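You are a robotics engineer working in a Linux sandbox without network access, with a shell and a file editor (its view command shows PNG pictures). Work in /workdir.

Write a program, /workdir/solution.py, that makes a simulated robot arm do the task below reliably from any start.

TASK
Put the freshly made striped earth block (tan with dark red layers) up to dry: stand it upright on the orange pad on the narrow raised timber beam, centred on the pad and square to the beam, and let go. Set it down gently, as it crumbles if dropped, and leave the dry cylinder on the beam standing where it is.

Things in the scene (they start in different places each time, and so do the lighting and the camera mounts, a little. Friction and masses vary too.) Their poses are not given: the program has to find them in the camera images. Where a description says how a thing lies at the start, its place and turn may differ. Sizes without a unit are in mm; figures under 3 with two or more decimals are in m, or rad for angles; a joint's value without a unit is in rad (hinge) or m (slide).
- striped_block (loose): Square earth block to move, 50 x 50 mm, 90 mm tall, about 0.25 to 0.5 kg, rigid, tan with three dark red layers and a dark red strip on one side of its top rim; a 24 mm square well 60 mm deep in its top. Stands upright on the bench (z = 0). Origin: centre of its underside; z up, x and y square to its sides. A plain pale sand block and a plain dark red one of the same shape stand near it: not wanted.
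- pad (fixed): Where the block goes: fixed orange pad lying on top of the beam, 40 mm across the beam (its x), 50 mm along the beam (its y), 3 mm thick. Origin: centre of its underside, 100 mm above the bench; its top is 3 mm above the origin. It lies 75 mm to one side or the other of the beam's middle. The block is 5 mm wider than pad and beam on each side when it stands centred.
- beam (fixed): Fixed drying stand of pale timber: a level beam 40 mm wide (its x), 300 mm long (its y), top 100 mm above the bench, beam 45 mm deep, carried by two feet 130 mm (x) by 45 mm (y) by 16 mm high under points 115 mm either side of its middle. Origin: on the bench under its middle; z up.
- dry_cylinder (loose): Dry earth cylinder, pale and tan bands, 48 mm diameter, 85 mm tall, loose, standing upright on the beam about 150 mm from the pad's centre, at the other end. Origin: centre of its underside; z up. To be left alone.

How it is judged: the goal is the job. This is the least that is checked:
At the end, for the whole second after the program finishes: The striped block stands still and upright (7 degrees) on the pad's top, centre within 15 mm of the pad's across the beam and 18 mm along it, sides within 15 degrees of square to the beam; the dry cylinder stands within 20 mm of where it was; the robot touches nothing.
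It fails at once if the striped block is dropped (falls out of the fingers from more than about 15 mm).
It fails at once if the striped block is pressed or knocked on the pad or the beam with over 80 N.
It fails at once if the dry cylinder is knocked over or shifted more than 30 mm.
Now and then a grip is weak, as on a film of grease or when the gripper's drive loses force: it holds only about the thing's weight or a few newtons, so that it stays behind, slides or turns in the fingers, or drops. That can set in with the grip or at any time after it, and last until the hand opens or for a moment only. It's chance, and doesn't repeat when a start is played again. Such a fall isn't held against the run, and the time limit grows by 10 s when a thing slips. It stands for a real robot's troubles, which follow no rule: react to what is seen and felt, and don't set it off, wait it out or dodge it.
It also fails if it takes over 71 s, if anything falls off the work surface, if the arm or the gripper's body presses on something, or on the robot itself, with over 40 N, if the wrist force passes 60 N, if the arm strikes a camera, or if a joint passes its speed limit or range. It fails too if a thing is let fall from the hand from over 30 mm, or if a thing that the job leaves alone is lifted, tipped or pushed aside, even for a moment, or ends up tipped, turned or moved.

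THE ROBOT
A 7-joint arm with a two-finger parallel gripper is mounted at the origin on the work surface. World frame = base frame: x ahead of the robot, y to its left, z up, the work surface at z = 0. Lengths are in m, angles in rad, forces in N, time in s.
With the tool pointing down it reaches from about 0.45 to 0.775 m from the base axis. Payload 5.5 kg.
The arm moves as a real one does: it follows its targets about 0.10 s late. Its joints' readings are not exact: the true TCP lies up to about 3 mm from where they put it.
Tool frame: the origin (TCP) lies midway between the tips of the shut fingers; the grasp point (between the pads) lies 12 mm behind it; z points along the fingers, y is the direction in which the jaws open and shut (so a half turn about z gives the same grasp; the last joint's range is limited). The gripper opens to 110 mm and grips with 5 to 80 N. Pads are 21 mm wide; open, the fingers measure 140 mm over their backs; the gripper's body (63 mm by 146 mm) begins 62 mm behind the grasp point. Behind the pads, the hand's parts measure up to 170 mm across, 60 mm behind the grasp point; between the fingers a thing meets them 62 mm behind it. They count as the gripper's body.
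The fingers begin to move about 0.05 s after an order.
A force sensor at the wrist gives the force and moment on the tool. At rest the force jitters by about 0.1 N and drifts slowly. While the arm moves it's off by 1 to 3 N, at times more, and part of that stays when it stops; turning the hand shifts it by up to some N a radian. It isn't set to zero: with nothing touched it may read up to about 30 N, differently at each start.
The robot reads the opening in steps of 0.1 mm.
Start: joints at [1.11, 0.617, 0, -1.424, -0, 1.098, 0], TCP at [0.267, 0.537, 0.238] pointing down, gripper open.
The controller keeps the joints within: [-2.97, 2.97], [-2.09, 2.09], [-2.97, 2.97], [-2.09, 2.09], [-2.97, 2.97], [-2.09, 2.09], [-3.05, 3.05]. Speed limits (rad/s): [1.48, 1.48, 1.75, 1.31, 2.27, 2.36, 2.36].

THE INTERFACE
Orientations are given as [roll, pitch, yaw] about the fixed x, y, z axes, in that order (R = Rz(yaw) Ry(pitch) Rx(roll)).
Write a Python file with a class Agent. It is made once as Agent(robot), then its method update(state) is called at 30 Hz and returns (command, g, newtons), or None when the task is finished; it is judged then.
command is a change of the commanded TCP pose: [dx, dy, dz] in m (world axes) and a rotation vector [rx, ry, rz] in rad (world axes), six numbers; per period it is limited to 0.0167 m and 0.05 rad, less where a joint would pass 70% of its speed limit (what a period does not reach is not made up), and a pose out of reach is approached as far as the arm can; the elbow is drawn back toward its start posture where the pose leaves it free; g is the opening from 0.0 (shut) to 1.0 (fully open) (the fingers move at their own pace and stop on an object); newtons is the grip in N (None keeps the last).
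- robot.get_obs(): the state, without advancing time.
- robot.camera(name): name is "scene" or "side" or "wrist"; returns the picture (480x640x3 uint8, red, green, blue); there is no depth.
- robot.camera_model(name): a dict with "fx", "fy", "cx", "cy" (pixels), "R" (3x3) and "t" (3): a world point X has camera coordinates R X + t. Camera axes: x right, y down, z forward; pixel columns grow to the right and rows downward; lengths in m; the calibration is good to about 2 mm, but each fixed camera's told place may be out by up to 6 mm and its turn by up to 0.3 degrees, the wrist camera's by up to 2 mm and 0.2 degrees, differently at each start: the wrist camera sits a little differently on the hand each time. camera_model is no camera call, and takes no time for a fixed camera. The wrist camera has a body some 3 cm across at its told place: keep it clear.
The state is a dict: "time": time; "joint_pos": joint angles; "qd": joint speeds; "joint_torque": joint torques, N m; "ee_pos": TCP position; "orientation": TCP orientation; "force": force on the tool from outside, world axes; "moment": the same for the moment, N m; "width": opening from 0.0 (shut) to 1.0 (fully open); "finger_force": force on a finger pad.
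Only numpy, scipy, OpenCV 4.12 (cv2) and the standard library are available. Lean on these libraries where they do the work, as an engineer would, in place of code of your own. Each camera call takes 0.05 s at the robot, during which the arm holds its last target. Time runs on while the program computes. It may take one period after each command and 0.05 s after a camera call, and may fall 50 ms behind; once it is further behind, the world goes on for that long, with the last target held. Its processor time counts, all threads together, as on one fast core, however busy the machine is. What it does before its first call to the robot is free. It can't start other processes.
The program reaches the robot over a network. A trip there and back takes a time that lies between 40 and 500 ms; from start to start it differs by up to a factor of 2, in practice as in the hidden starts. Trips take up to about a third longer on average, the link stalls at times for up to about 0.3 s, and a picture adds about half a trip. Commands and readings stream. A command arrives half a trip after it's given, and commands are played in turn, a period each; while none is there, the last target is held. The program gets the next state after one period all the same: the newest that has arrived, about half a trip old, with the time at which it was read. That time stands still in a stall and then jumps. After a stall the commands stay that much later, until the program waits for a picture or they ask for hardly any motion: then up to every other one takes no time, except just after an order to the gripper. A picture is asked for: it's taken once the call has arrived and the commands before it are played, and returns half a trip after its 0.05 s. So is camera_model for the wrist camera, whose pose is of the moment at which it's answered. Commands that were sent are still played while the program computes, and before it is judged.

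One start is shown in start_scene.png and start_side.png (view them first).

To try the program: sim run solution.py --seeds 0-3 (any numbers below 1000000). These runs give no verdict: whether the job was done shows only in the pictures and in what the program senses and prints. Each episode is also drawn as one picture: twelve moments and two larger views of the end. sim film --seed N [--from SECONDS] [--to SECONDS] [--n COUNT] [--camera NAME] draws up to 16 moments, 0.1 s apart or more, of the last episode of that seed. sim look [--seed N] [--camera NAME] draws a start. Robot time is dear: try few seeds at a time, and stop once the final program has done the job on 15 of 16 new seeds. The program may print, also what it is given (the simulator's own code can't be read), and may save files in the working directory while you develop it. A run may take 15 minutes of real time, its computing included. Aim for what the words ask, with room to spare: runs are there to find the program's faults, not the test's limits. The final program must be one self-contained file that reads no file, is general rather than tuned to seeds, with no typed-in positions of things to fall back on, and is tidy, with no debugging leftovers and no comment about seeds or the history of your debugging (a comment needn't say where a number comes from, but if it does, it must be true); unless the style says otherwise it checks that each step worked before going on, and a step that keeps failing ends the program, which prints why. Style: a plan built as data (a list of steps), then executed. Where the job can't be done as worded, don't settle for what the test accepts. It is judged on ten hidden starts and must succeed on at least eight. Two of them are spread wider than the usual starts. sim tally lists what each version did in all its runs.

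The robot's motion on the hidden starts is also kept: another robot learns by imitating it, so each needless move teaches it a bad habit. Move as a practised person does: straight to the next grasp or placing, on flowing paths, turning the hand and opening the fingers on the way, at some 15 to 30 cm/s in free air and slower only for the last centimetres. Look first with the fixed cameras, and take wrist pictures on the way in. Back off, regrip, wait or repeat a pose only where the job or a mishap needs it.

View /workdir/start_scene.png

View /workdir/start_side.png

```bash
cd /workdir; ls -la; sim --help; sim run --help; sim look --help; sim film --help; python -V; nproc
```

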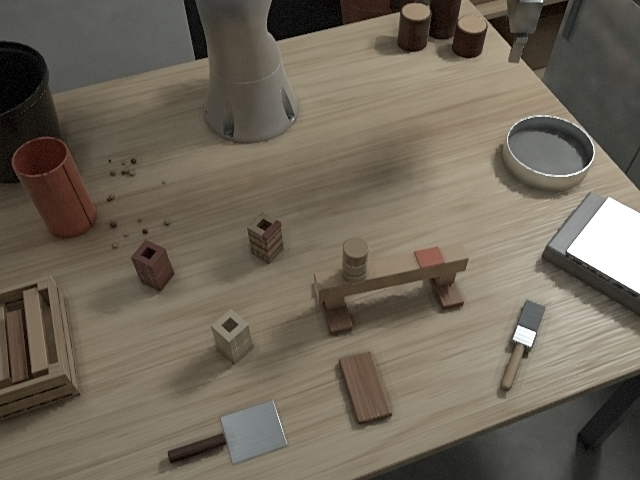

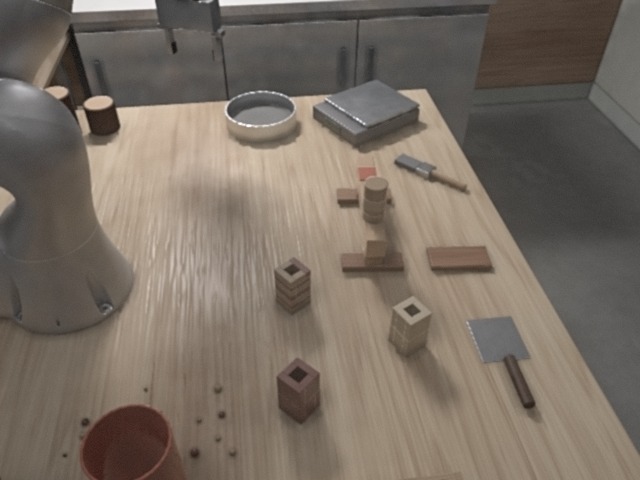

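```text
total 760
drwxr-xr-x  3 agent agent   4096 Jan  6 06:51 .
drwxr-xr-x 23 root  root    4096 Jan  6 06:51 ..
drwxr-xr-x  2 agent agent   4096 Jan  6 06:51 pics
-rw-r--r--  1 agent agent 401263 Jan  1  1970 start_scene.png
-rw-r--r--  1 agent agent 362091 Jan  1  1970 start_side.png
usage: sim [-h] {run,look,film,tally} ...

positional arguments:
  {run,look,film,tally}

options:
  -h, --help            show this help message and exit
usage: sim run [-h] [--seeds SEEDS] [--film] program

positional arguments:
  program

options:
  -h, --help     show this help message and exit
  --seeds SEEDS
  --film
usage: sim look [-h] [--seed SEED] [--camera CAMERA]

options:
  -h, --help       show this help message and exit
  --seed SEED
  --camera CAMERA
usage: sim film [-h] [--seed SEED] [--from START] [--to STOP] [--n N]
                [--camera CAMERA]

options:
  -h, --help       show this help message and exit
  --seed SEED
  --from START
  --to STOP
  --n N
  --camera CAMERA
Python 3.13.15
4
```

```bash
cd /workdir; for s in 0 1 2 3; do sim look --seed $s; done; sim look --seed 0 --camera wrist; ls -la pics; sim tally
```

```text
picture: /workdir/pics/look_1.png
picture: /workdir/pics/look_2.png
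picture: /workdir/pics/look_3.png
picture: /workdir/pics/look_4.png
picture: /workdir/pics/look_5.png
total 1916
drwxr-xr-x 2 agent agent   4096 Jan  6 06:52 .
drwxr-xr-x 3 agent agent   4096 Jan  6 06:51 ..
-rw-r--r-- 1 agent agent 382962 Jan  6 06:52 look_1.png
-rw-r--r-- 1 agent agent 391963 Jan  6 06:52 look_2.png
-rw-r--r-- 1 agent agent 391962 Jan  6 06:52 look_3.png
-rw-r--r-- 1 agent agent 395644 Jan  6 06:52 look_4.png
-rw-r--r-- 1 agent agent 384105 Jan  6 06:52 look_5.png
no runs yet
```

```bash
cd /workdir; python -c "
import cv2,numpy as np
I=[cv2.imread(f'pics/look_{i}.png') for i in range(1,6)]
print([i.shape for i in I])
cv2.imwrite('m.png',np.vstack([np.hstack(I[:2]),np.hstack(I[2:4])]))"
```

View /workdir/m.png

View /workdir/pics/look_5.png

```text
[(480, 640, 3), (480, 640, 3), (480, 640, 3), (480, 640, 3), (480, 640, 3)]
```

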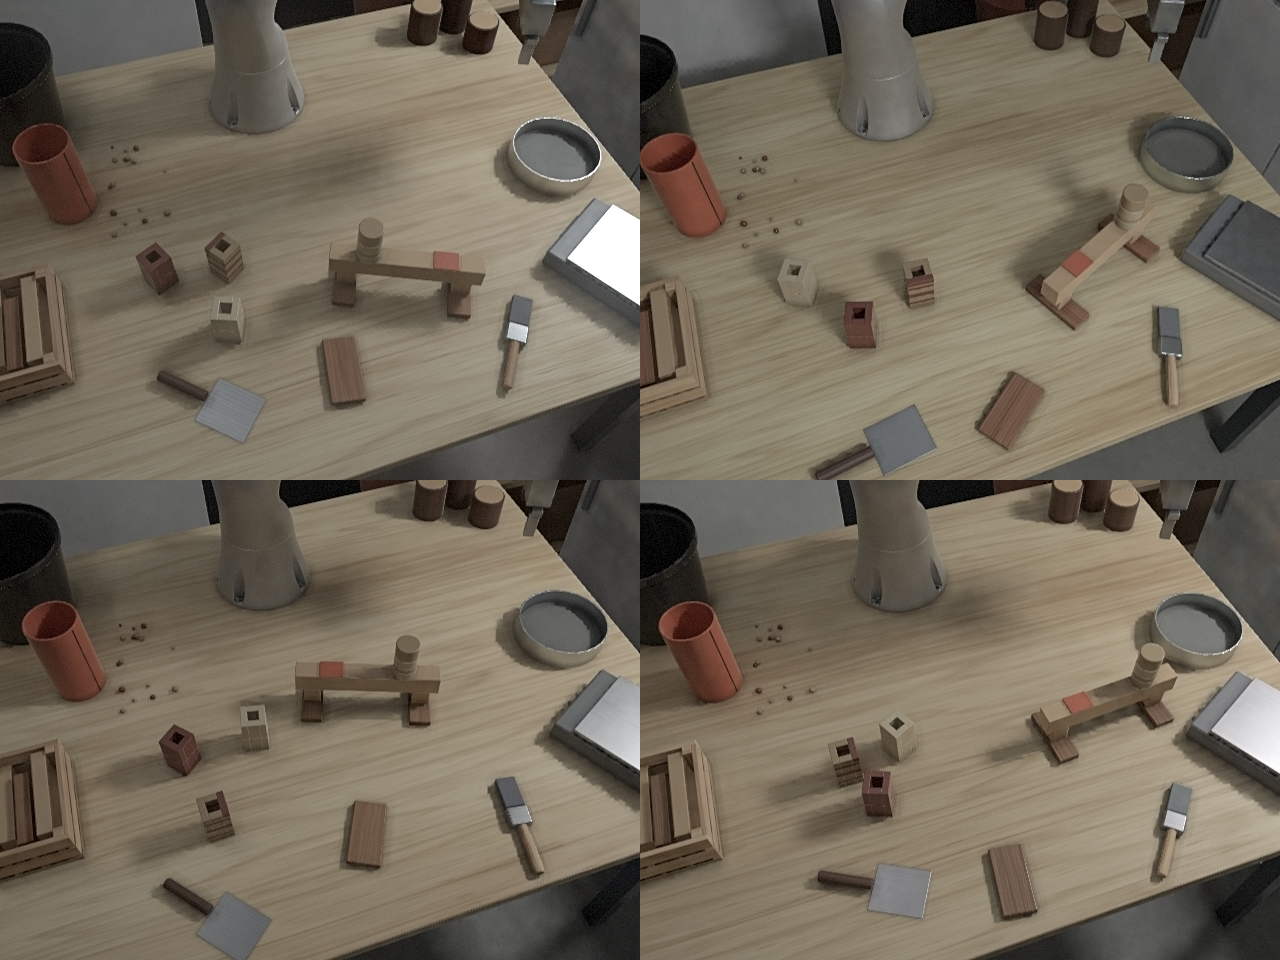

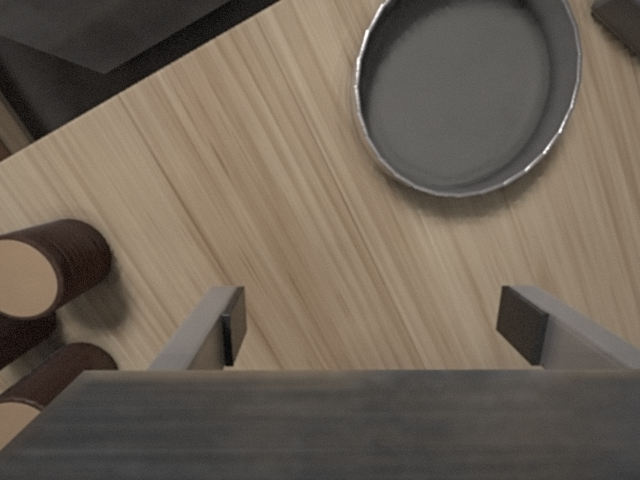

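```bash
cd /workdir; mkdir -p data; cat > cap.py <<'E'
import numpy as np, pickle, time, os
class Agent:
    def __init__(s, robot): s.r=robot
    def update(s, st):
        d={'st':st}
        for c in ('scene','side','wrist'):
            d[c]=(s.r.camera(c), s.r.camera_model(c))
            print(c, s.r.get_obs()['time'])
        n=len(os.listdir('/workdir/data'))
        pickle.dump(d,open(f'/workdir/data/c{time.time_ns()}.pkl','wb'))
        np.set_printoptions(precision=4,suppress=True)
        print(st)
        for c in ('scene','side','wrist'):
            m=d[c][1]; print(c,m['fx'],m['cx'],m['cy'],-np.array(m['R']).T@m['t'], np.array(m['R']).ravel())
        return None
E
time sim run cap.py --seeds 0-1; ls data
```

```text
seed 0: ran (3.53 s)
  peaks (forces smoothed over 0.04 s; joint_speed as a share of its limit): {'wrist_N': 0.03, 'joint_speed': 0.0}
  printed:
    scene 0.4333
    side 1.0333
    wrist 2.0417
    {'time': 0.0, 'joint_pos': array([ 1.11  ,  0.6173,  0.    , -1.4244, -0.    ,  1.0983,  0.    ]), 'qd': array([-0.0019, -0.0008, -0.0015, -0.0001,  0.0009,  0.0027,  0.0002]), 'joint_torque': array([ -0.0044, -60.0963,  -0.5131,  24.7672,  -0.6532,  -0.0202,
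             0.0041]), 'ee_pos': array([0.2668, 0.5374, 0.2375]), 'orientation': array([ 3.1416,  0.0016, -2.0316]), 'force': array([ 2.7497,  5.3113, -8.8981]), 'moment': array([ 0.2367, -0.0292,  0.0545]), 'finger_force': 0.0, 'width': 0.9995022624434389}
    scene 640.2770412378298 315.5513224062453 243.0011608265722 [ 1.2087 -0.2475  1.1315] [ 0.3167  0.9485  0.0041  0.7774 -0.2571 -0.574  -0.5434  0.185  -0.8188]
    side 574.581094869442 321.1447938399732 240.71721725269185 [ 0.3719 -0.8541  0.8487] [ 0.9839 -0.1784  0.0061 -0.1153 -0.6613 -0.7412  0.1363  0.7286 -0.6712]
    wrist 343.4569895644725 316.8827506213937 241.11704697882914 [0.2748 0.6074 0.3747] [ 0.8956 -0.4448 -0.0001 -0.4297 -0.8654  0.2578 -0.1147 -0.2309 -0.9662]
seed 1: ran (4.05 s)
  peaks (forces smoothed over 0.04 s; joint_speed as a share of its limit): {'wrist_N': 0.03, 'joint_speed': 0.0}
  printed:
    scene 0.525
    side 1.2833
    wrist 2.5167
    {'time': 0.0, 'joint_pos': array([ 1.11  ,  0.6173,  0.    , -1.4244,  0.    ,  1.0983, -0.    ]), 'qd': array([-0.0016, -0.0001,  0.0019,  0.0014,  0.0011,  0.0013,  0.0007]), 'joint_torque': array([ -0.0038, -60.0918,  -0.5109,  24.7725,  -0.6492,  -0.0185,
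             0.004 ]), 'ee_pos': array([0.2668, 0.5374, 0.2375]), 'orientation': array([ 3.1416,  0.0016, -2.0316]), 'force': array([ 0.7982, -5.0446, -2.294 ]), 'moment': array([ 0.0036, -0.0353,  0.0686]), 'finger_force': 0.0, 'width': 0.9995022624434389}
    scene 640.2770412378298 315.5513224062453 243.0011608265722 [ 1.2115 -0.2689  1.0931] [ 0.3492  0.937   0.007   0.7572 -0.2778 -0.5912 -0.552   0.2117 -0.8065]
    side 574.581094869442 321.1447938399732 240.71721725269185 [ 0.3715 -0.8397  0.8632] [ 0.9792 -0.2017 -0.0208 -0.1522 -0.6633 -0.7327  0.134   0.7206 -0.6802]
    wrist 343.4569895644725 316.8827506213937 241.11704697882914 [0.2748 0.6074 0.3748] [ 0.8956 -0.4448 -0.0001 -0.4297 -0.8654  0.2578 -0.1147 -0.2309 -0.9662]
2 run
c1799218372384405977.pkl
c1799218372430514256.pkl

real	0m4.878s
user	0m0.032s
sys	0m0.017s
```

```bash
cd /workdir; cat > cap.py <<'E'
import numpy as np, pickle, time, os
class Agent:
    def __init__(s, robot): s.r=robot
    def update(s, st):
        d={'st':st}
        for c in ('scene','side'):
            d[c]=(s.r.camera(c), s.r.camera_model(c))
        pickle.dump(d,open(f'/workdir/data/c{time.time_ns()}.pkl','wb'))
        return None
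E
for s in 2 3 4 5 6 7 8 9; do sim run cap.py --seeds $s | head -1; done
python -c "
import glob,pickle,cv2,numpy as np
F=sorted(glob.glob('data/c*.pkl'))
D=[pickle.load(open(f,'rb')) for f in F]
I=[d['side'][0][:,:,::-1] for d in D]
cv2.imwrite('m.png',np.vstack([np.hstack(I[i:i+3]) for i in (0,3,6)]))
I=[d['scene'][0][:,:,::-1] for d in D]
cv2.imwrite('m2.png',np.vstack([np.hstack(I[i:i+3]) for i in (4,7)]))
a=cv2.resize(D[0]['scene'][0][200:360,120:280,::-1],None,fx=5,fy=5,interpolation=cv2.INTER_CUBIC)
b=cv2.resize(D[0]['side'][0][250:450,250:450,::-1],None,fx=4,fy=4,interpolation=cv2.INTER_CUBIC)
cv2.imwrite('m3.png',np.hstack([a,b]))
"
```

View /workdir/m.png

View /workdir/m2.png

View /workdir/m3.png

```text
seed 2: ran (2.66 s)
seed 3: ran (2.32 s)
seed 4: ran (2.77 s)
seed 5: ran (2.55 s, 0.05 s of it while the program computed)
seed 6: ran (2.3 s)
seed 7: ran (2.39 s)
seed 8: ran (2.23 s)
seed 9: ran (2.65 s)
```

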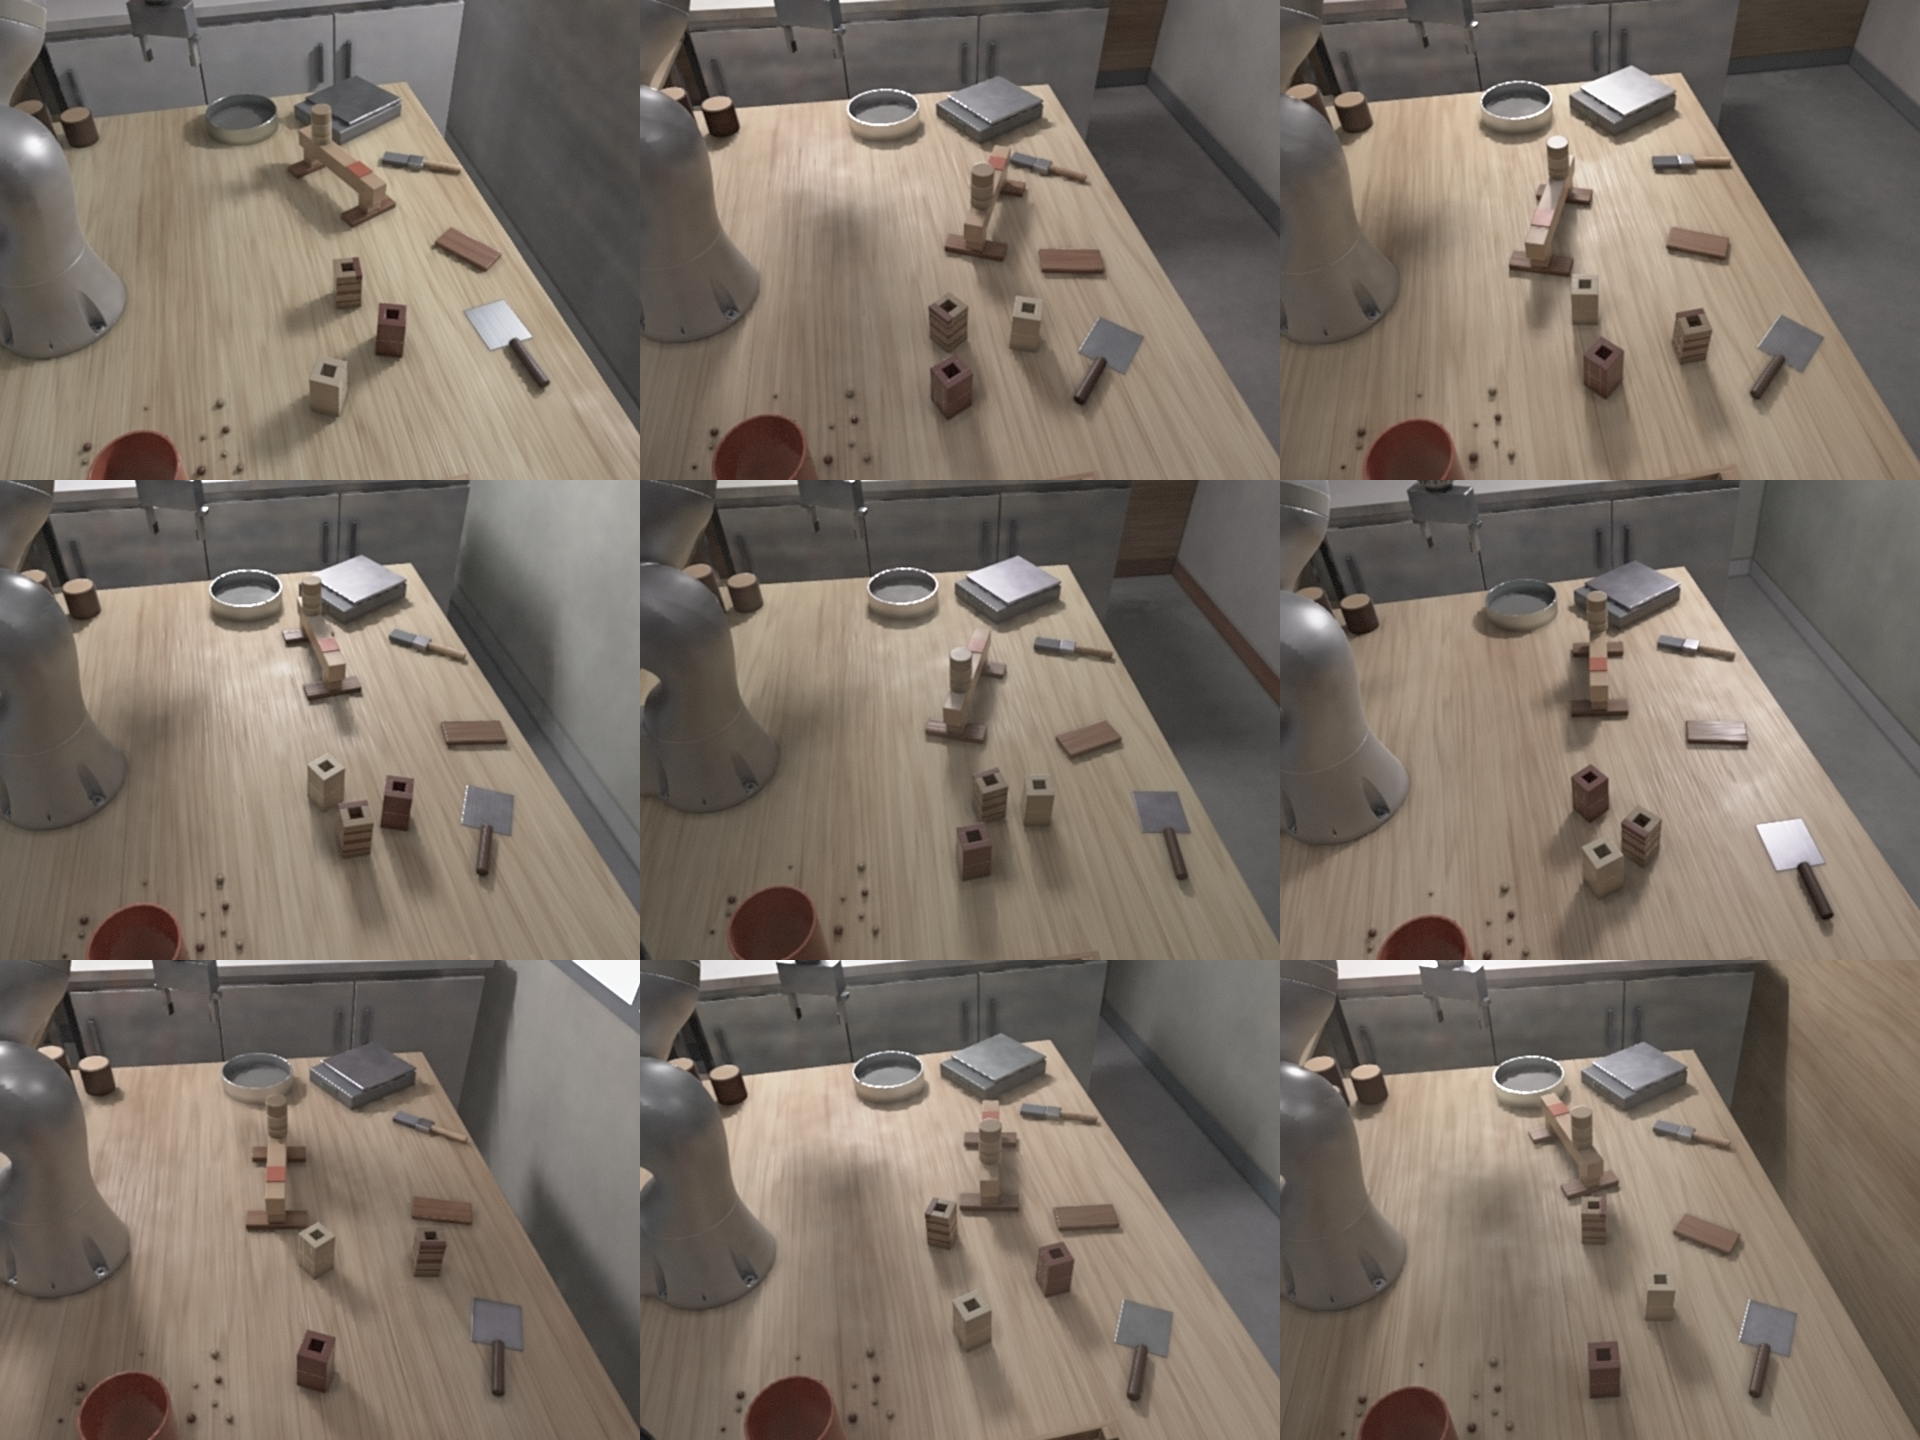

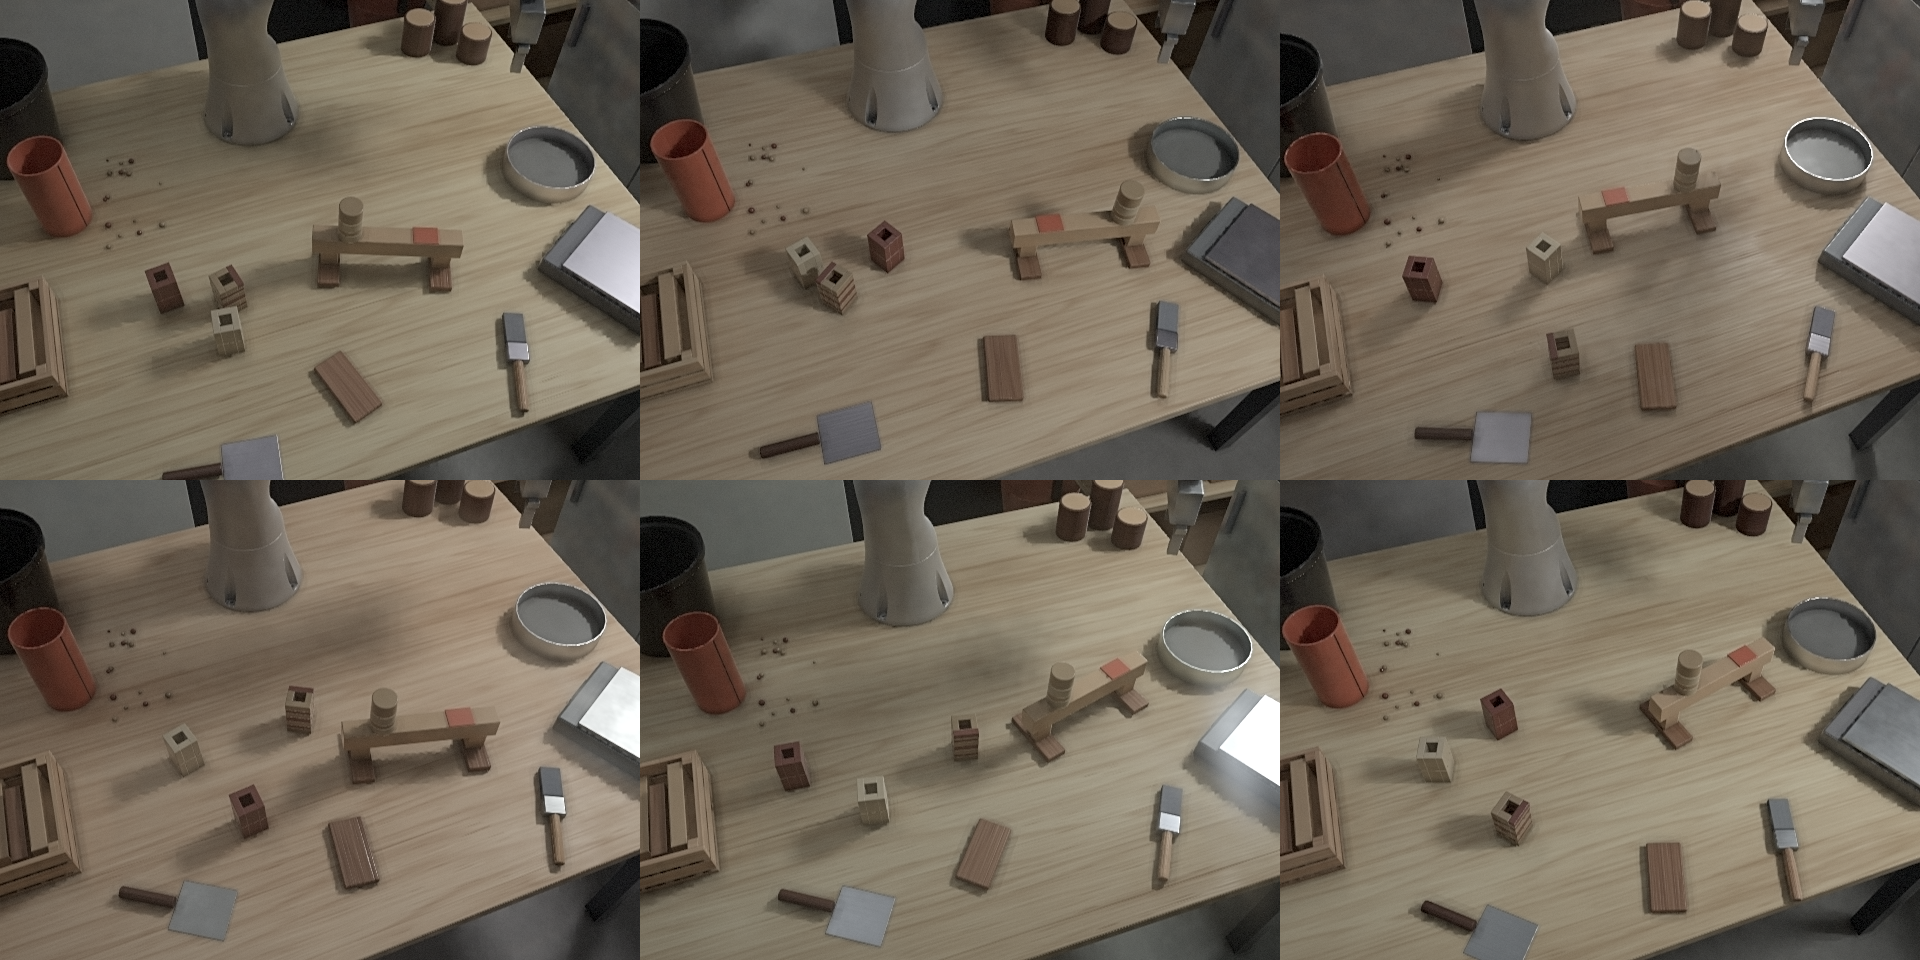

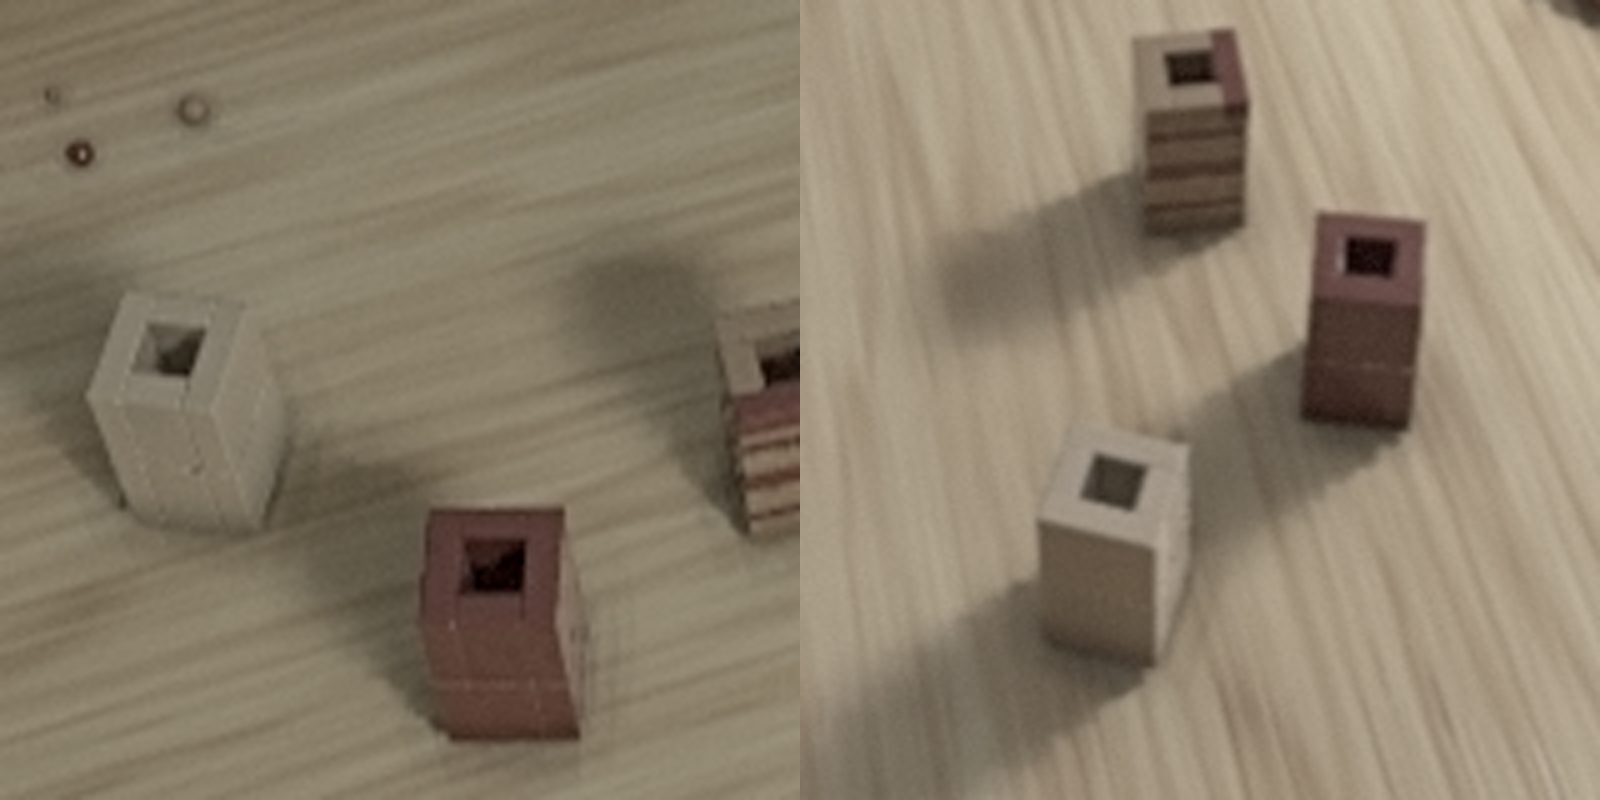

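```bash
cd /workdir; cat > t1.py <<'E'
import glob,pickle,cv2,numpy as np
F=sorted(glob.glob('data/c*.pkl'))
D=[pickle.load(open(f,'rb')) for f in F]
def rect(img,m,z,res=.002,x0=.25,y0=-.55,nx=330,ny=550):
    K=np.array([[m['fx'],0,m['cx']],[0,m['fy'],m['cy']],[0,0,1]]);R=np.array(m['R']);t=np.array(m['t'])
    H=K@np.column_stack([R[:,1]*res,R[:,0]*res,R@[x0,y0,z]+t])
    return cv2.warpPerspective(img,H,(ny,nx),flags=cv2.INTER_LINEAR|cv2.WARP_INVERSE_MAP,borderMode=cv2.BORDER_REPLICATE)
rows=[]
for d in [D[i] for i in (0,4,5,7)]:
    r=[];W=[]
    for c in('scene','side'):
        L=np.log(d[c][0].astype(np.float32)+8)
        A=rect(L,d[c][1],.09).mean(2)
        yy,xx=np.mgrid[-12:13,-12:13]*2.; rr=np.hypot(xx,yy)
        k=((rr>16)&(rr<24))*1.;k/=k.sum();c0=(rr<10)*1.;c0/=c0.sum()
        W.append(cv2.filter2D(A,-1,k-c0))
        if c=='scene':
            B=rect(L,d[c][1],.103); red=B[...,0]-B[...,1]
            r.append(rect(d[c][0],d[c][1],.103)[...,::-1]); r.append(cv2.cvtColor(np.clip(red*300,0,255).astype(np.uint8),8))
    S=np.minimum(*[cv2.dilate(w,np.ones((7,7))) for w in W])
    r.append(cv2.cvtColor(np.clip(S*300,0,255).astype(np.uint8),8))
    rows.append(np.hstack(r))
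cv2.imwrite('m.png',np.vstack(rows))
E
python t1.py
```

View /workdir/m.png

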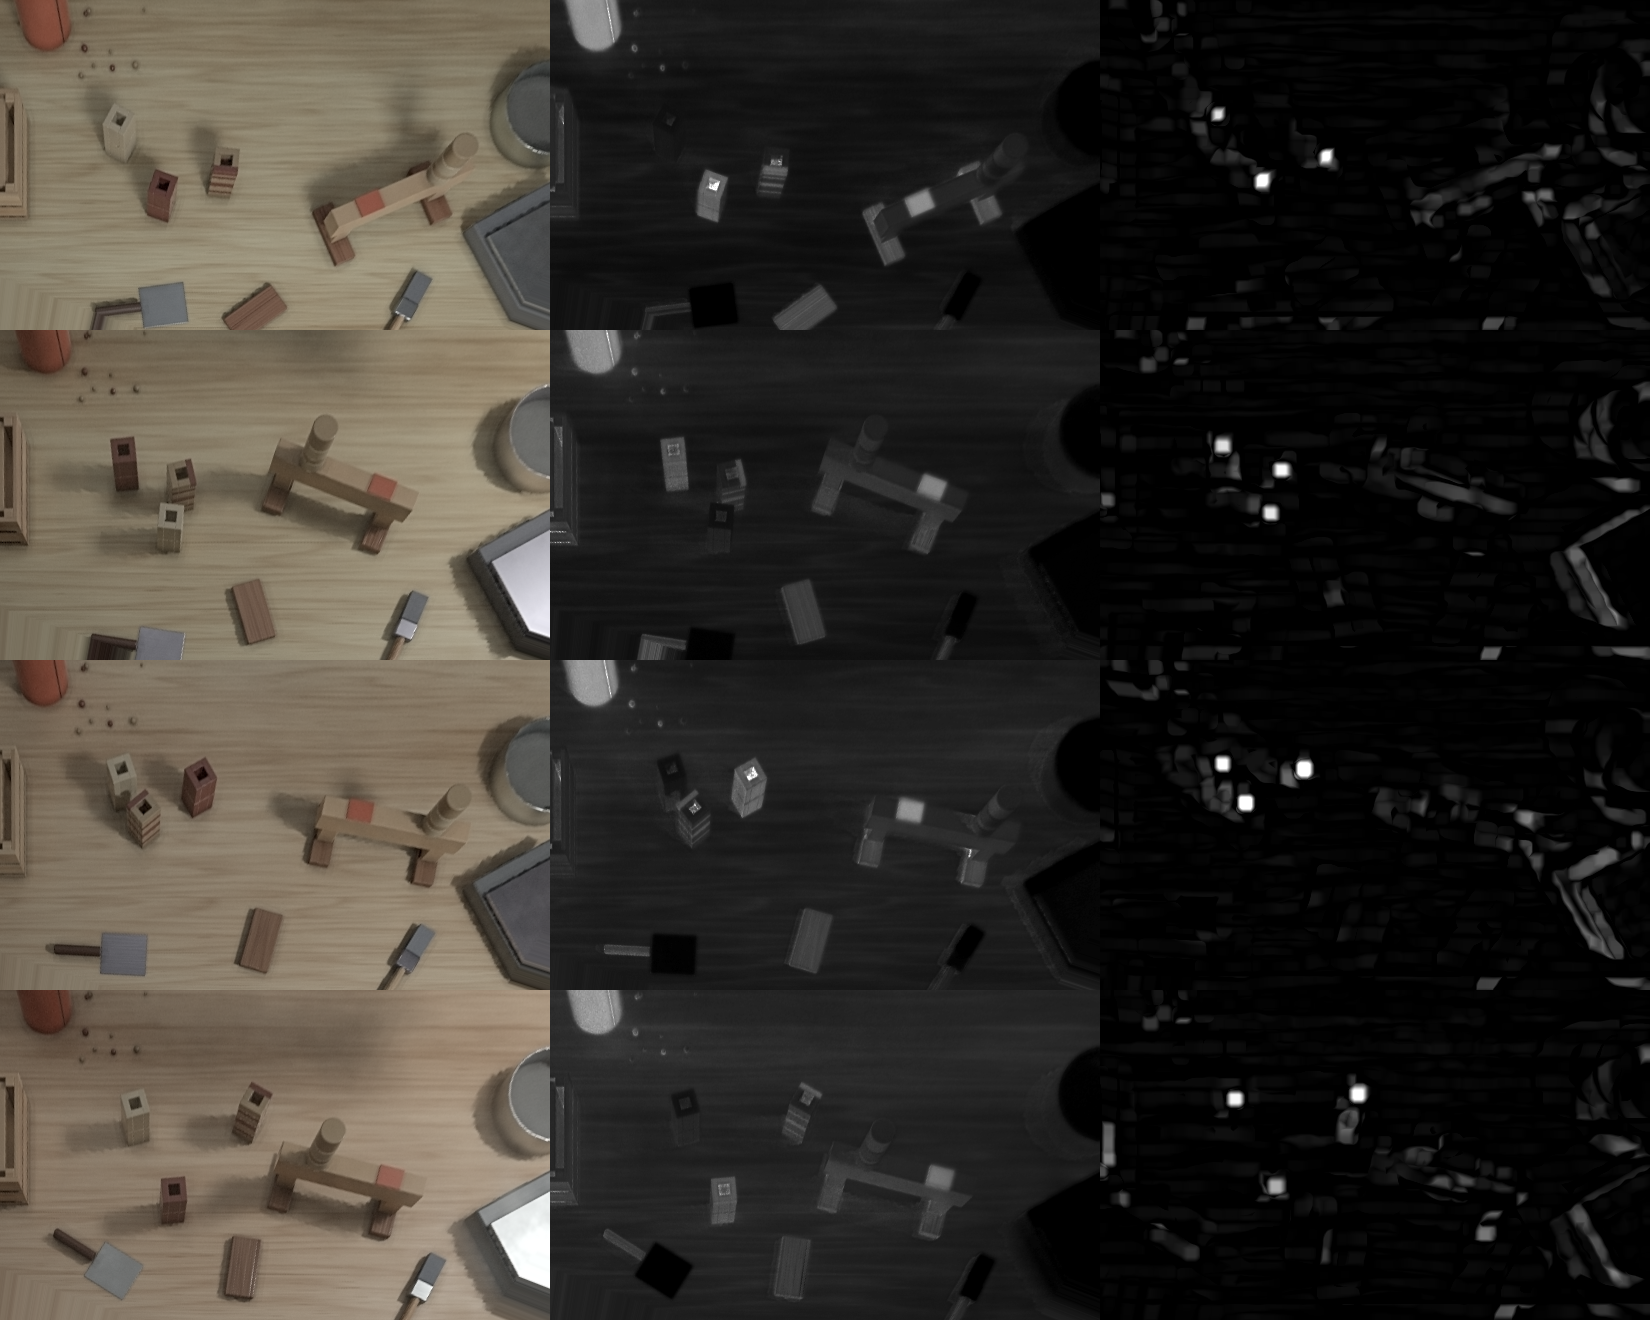

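```bash
cd /workdir; cat >> t1.py <<'E'
d=D[0]
for c in ('scene','side'):
  for z,name in((.09,'b'),(.103,'p')):
    im=rect(d[c][0],d[c][1],z,res=.0005,x0=.5,y0=-.3,nx=500,ny=1400)[...,::-1]
    cv2.imwrite(f'r_{c}{name}.png',im)
cv2.imwrite('m.png',np.vstack([cv2.imread(f'r_{n}.png') for n in('sceneb','sideb','scenep')]))
E
python t1.py
```

View /workdir/m.png

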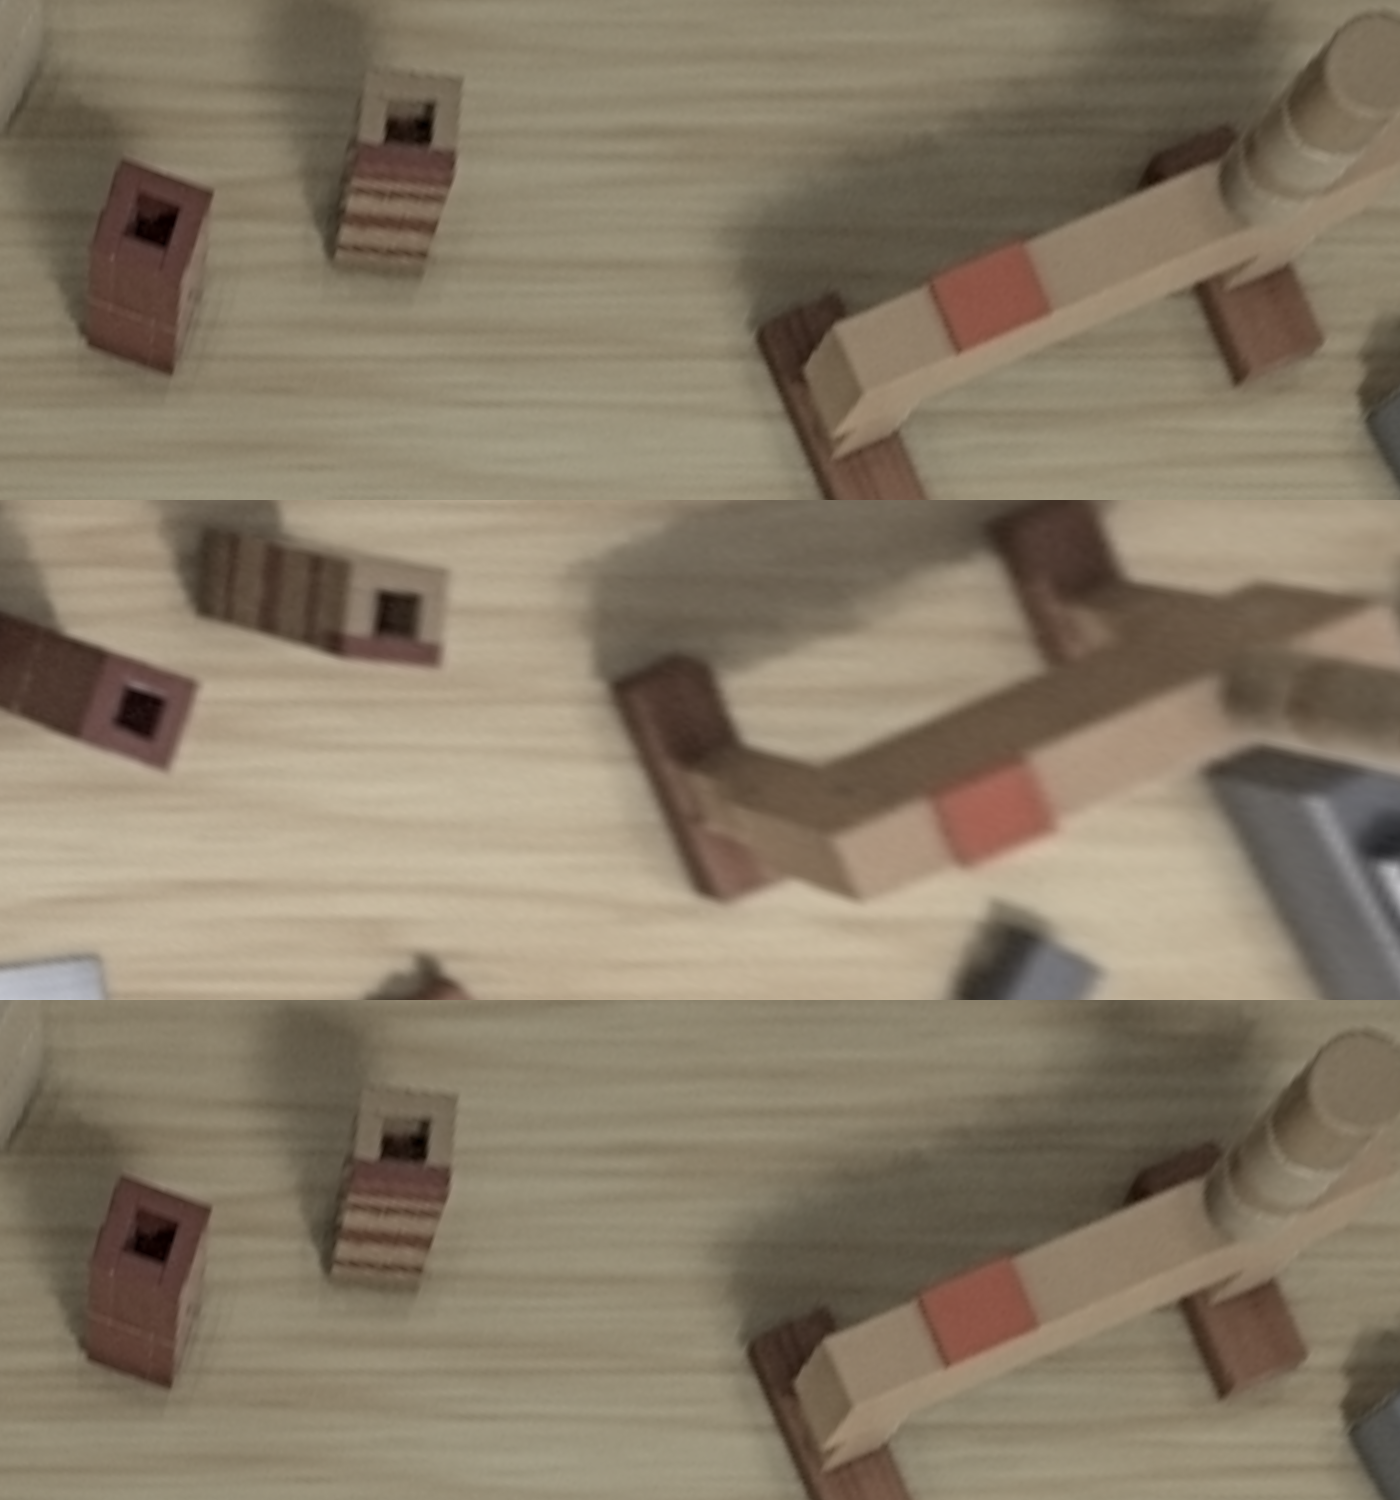

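```bash
cd /workdir; cat > ex.py <<'E'
import numpy as np, pickle
from scipy.spatial.transform import Rotation as Ro
class Agent:
    def __init__(s, robot): s.r=robot; s.gen=None; s.g=1.; s.N=40; s.log=[]; s.pics=[]
    def move(s,p,yaw,T):
        p0=s.p.copy();R0=s.R; R1=Ro.from_euler('xyz',[np.pi,0,yaw]); rv=(R1*R0.inv()).as_rotvec(); n=int(T*30); u0=0
        for i in range(1,n+1):
            u=i/n;u=u*u*(3-2*u); d=np.r_[(np.array(p)-p0),rv]*(u-u0);u0=u; s.p=s.p+d[:3]
            yield d
        s.R=R1
    def wait(s,T):
        for i in range(int(T*30)): yield np.zeros(6)
    def pic(s,c='wrist'):
        a=s.r.get_obs();im=s.r.camera(c);b=s.r.get_obs();m=s.r.camera_model(c);s.pics.append((im,m,a,b,s.r.get_obs(),s.p.copy()))
    def run(s):
        s.p=s.st['ee_pos'].copy(); s.R=Ro.from_euler('xyz',s.st['orientation'])
        y=np.pi-.075
        yield from s.move([.56,-.0975,.24],y,3.2)
        s.pic(); s.g=.8
        yield from s.move([.55,-.0975,.14],y,.8)
        s.pic()
        yield from s.move([.56,-.0975,.055],y,1.)
        yield from s.wait(.5)
        s.g=0
        yield from s.wait(1.5)
        s.pic()
        yield from s.move([.56,-.0975,.2],y,1.2)
        yield from s.wait(.5)
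        y=np.pi+.42
        yield from s.move([.66-.035,.185-.016,.2],y,1.6)
        s.pic()
        yield from s.move([.66,.185,.175],y,.6)
        s.pic()
        yield from s.wait(.5)
        f0=s.st['force'][2]
        while s.st['force'][2]-f0<2 and s.p[2]>.15:
            s.p[2]-=.0003; yield np.array([0,0,-.0003,0,0,0])
        yield from s.wait(1)
        s.g=.8
        yield from s.wait(1)
        yield from s.move([.66,.185,.26],y,.8)
        s.pic(); s.pic('scene');s.pic('side')
        pickle.dump((s.log,s.pics),open('/workdir/data/ex.pkl','wb'))
    def update(s, st):
        s.st=st
        if s.gen is None: s.gen=s.run()
        d=next(s.gen,None)
        if d is None: return None
        s.log.append((st,s.p.copy(),s.g))
        return d,s.g,s.N
E
sim run ex.py --seeds 1
python -c "
import pickle,cv2,numpy as np
np.set_printoptions(precision=4,suppress=True,linewidth=200)
L,P=pickle.load(open('data/ex.pkl','rb'))
I=[p[0][:,:,::-1] for p in P]
cv2.imwrite('m.png',np.vstack([np.hstack(I[i:i+3]) for i in (0,3)]))
from scipy.spatial.transform import Rotation as Ro
for im,m,a,b,c,p in P[:6]:
  R=Ro.from_euler('xyz',c['orientation']).as_matrix();C=-np.array(m['R']).T@m['t']
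  print(a['time'],b['time'],c['time'],p,b['ee_pos'],c['ee_pos'],b['qd'],R.T@(C-c['ee_pos']),Ro.from_matrix(np.array(m['R'])@R).as_rotvec())
for i,(s,p,g) in enumerate(L):
  if i%3==0: print(i,'%.2f'%s['time'],p,s['ee_pos'],s['force'].round(1),s['moment'].round(2),g,'%.1f %.1f'%(s['width']*110,s['finger_force']))
"
```

View /workdir/m.png

```text
seed 1: stopped at 20.23 s: the force at the wrist passed 60 N (20.23 s)
  peaks (forces smoothed over 0.04 s; joint_speed as a share of its limit): {'wrist_N': 60.5, 'joint_speed': 0.37}
seed 1 drawn, picture: /workdir/pics/film_11_1.png
1 run
Traceback (most recent call last):
  File "<string>", line 4, in <module>
    L,P=pickle.load(open('data/ex.pkl','rb'))
                    ~~~~^^^^^^^^^^^^^^^^^^^^
FileNotFoundError: [Errno 2] No such file or directory: 'data/ex.pkl'
```

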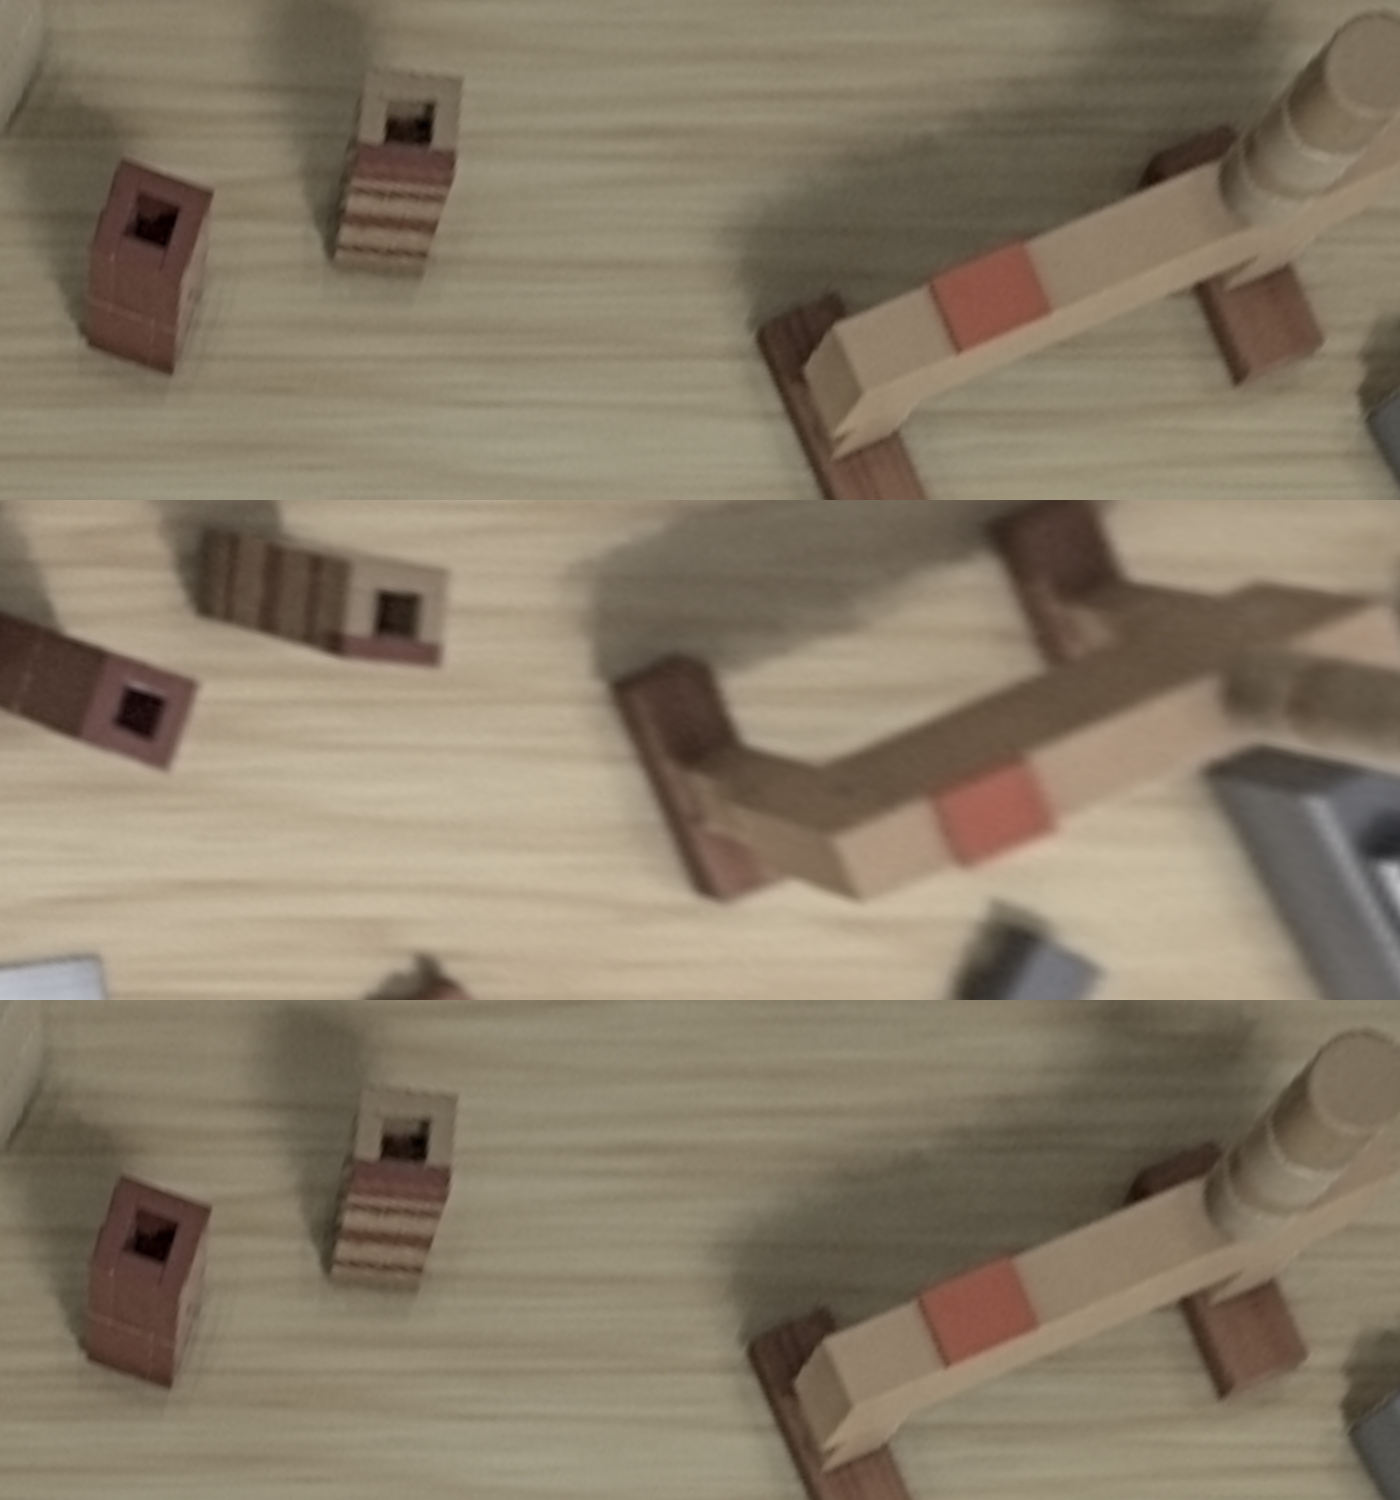

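View /workdir/pics/film_11_1.png

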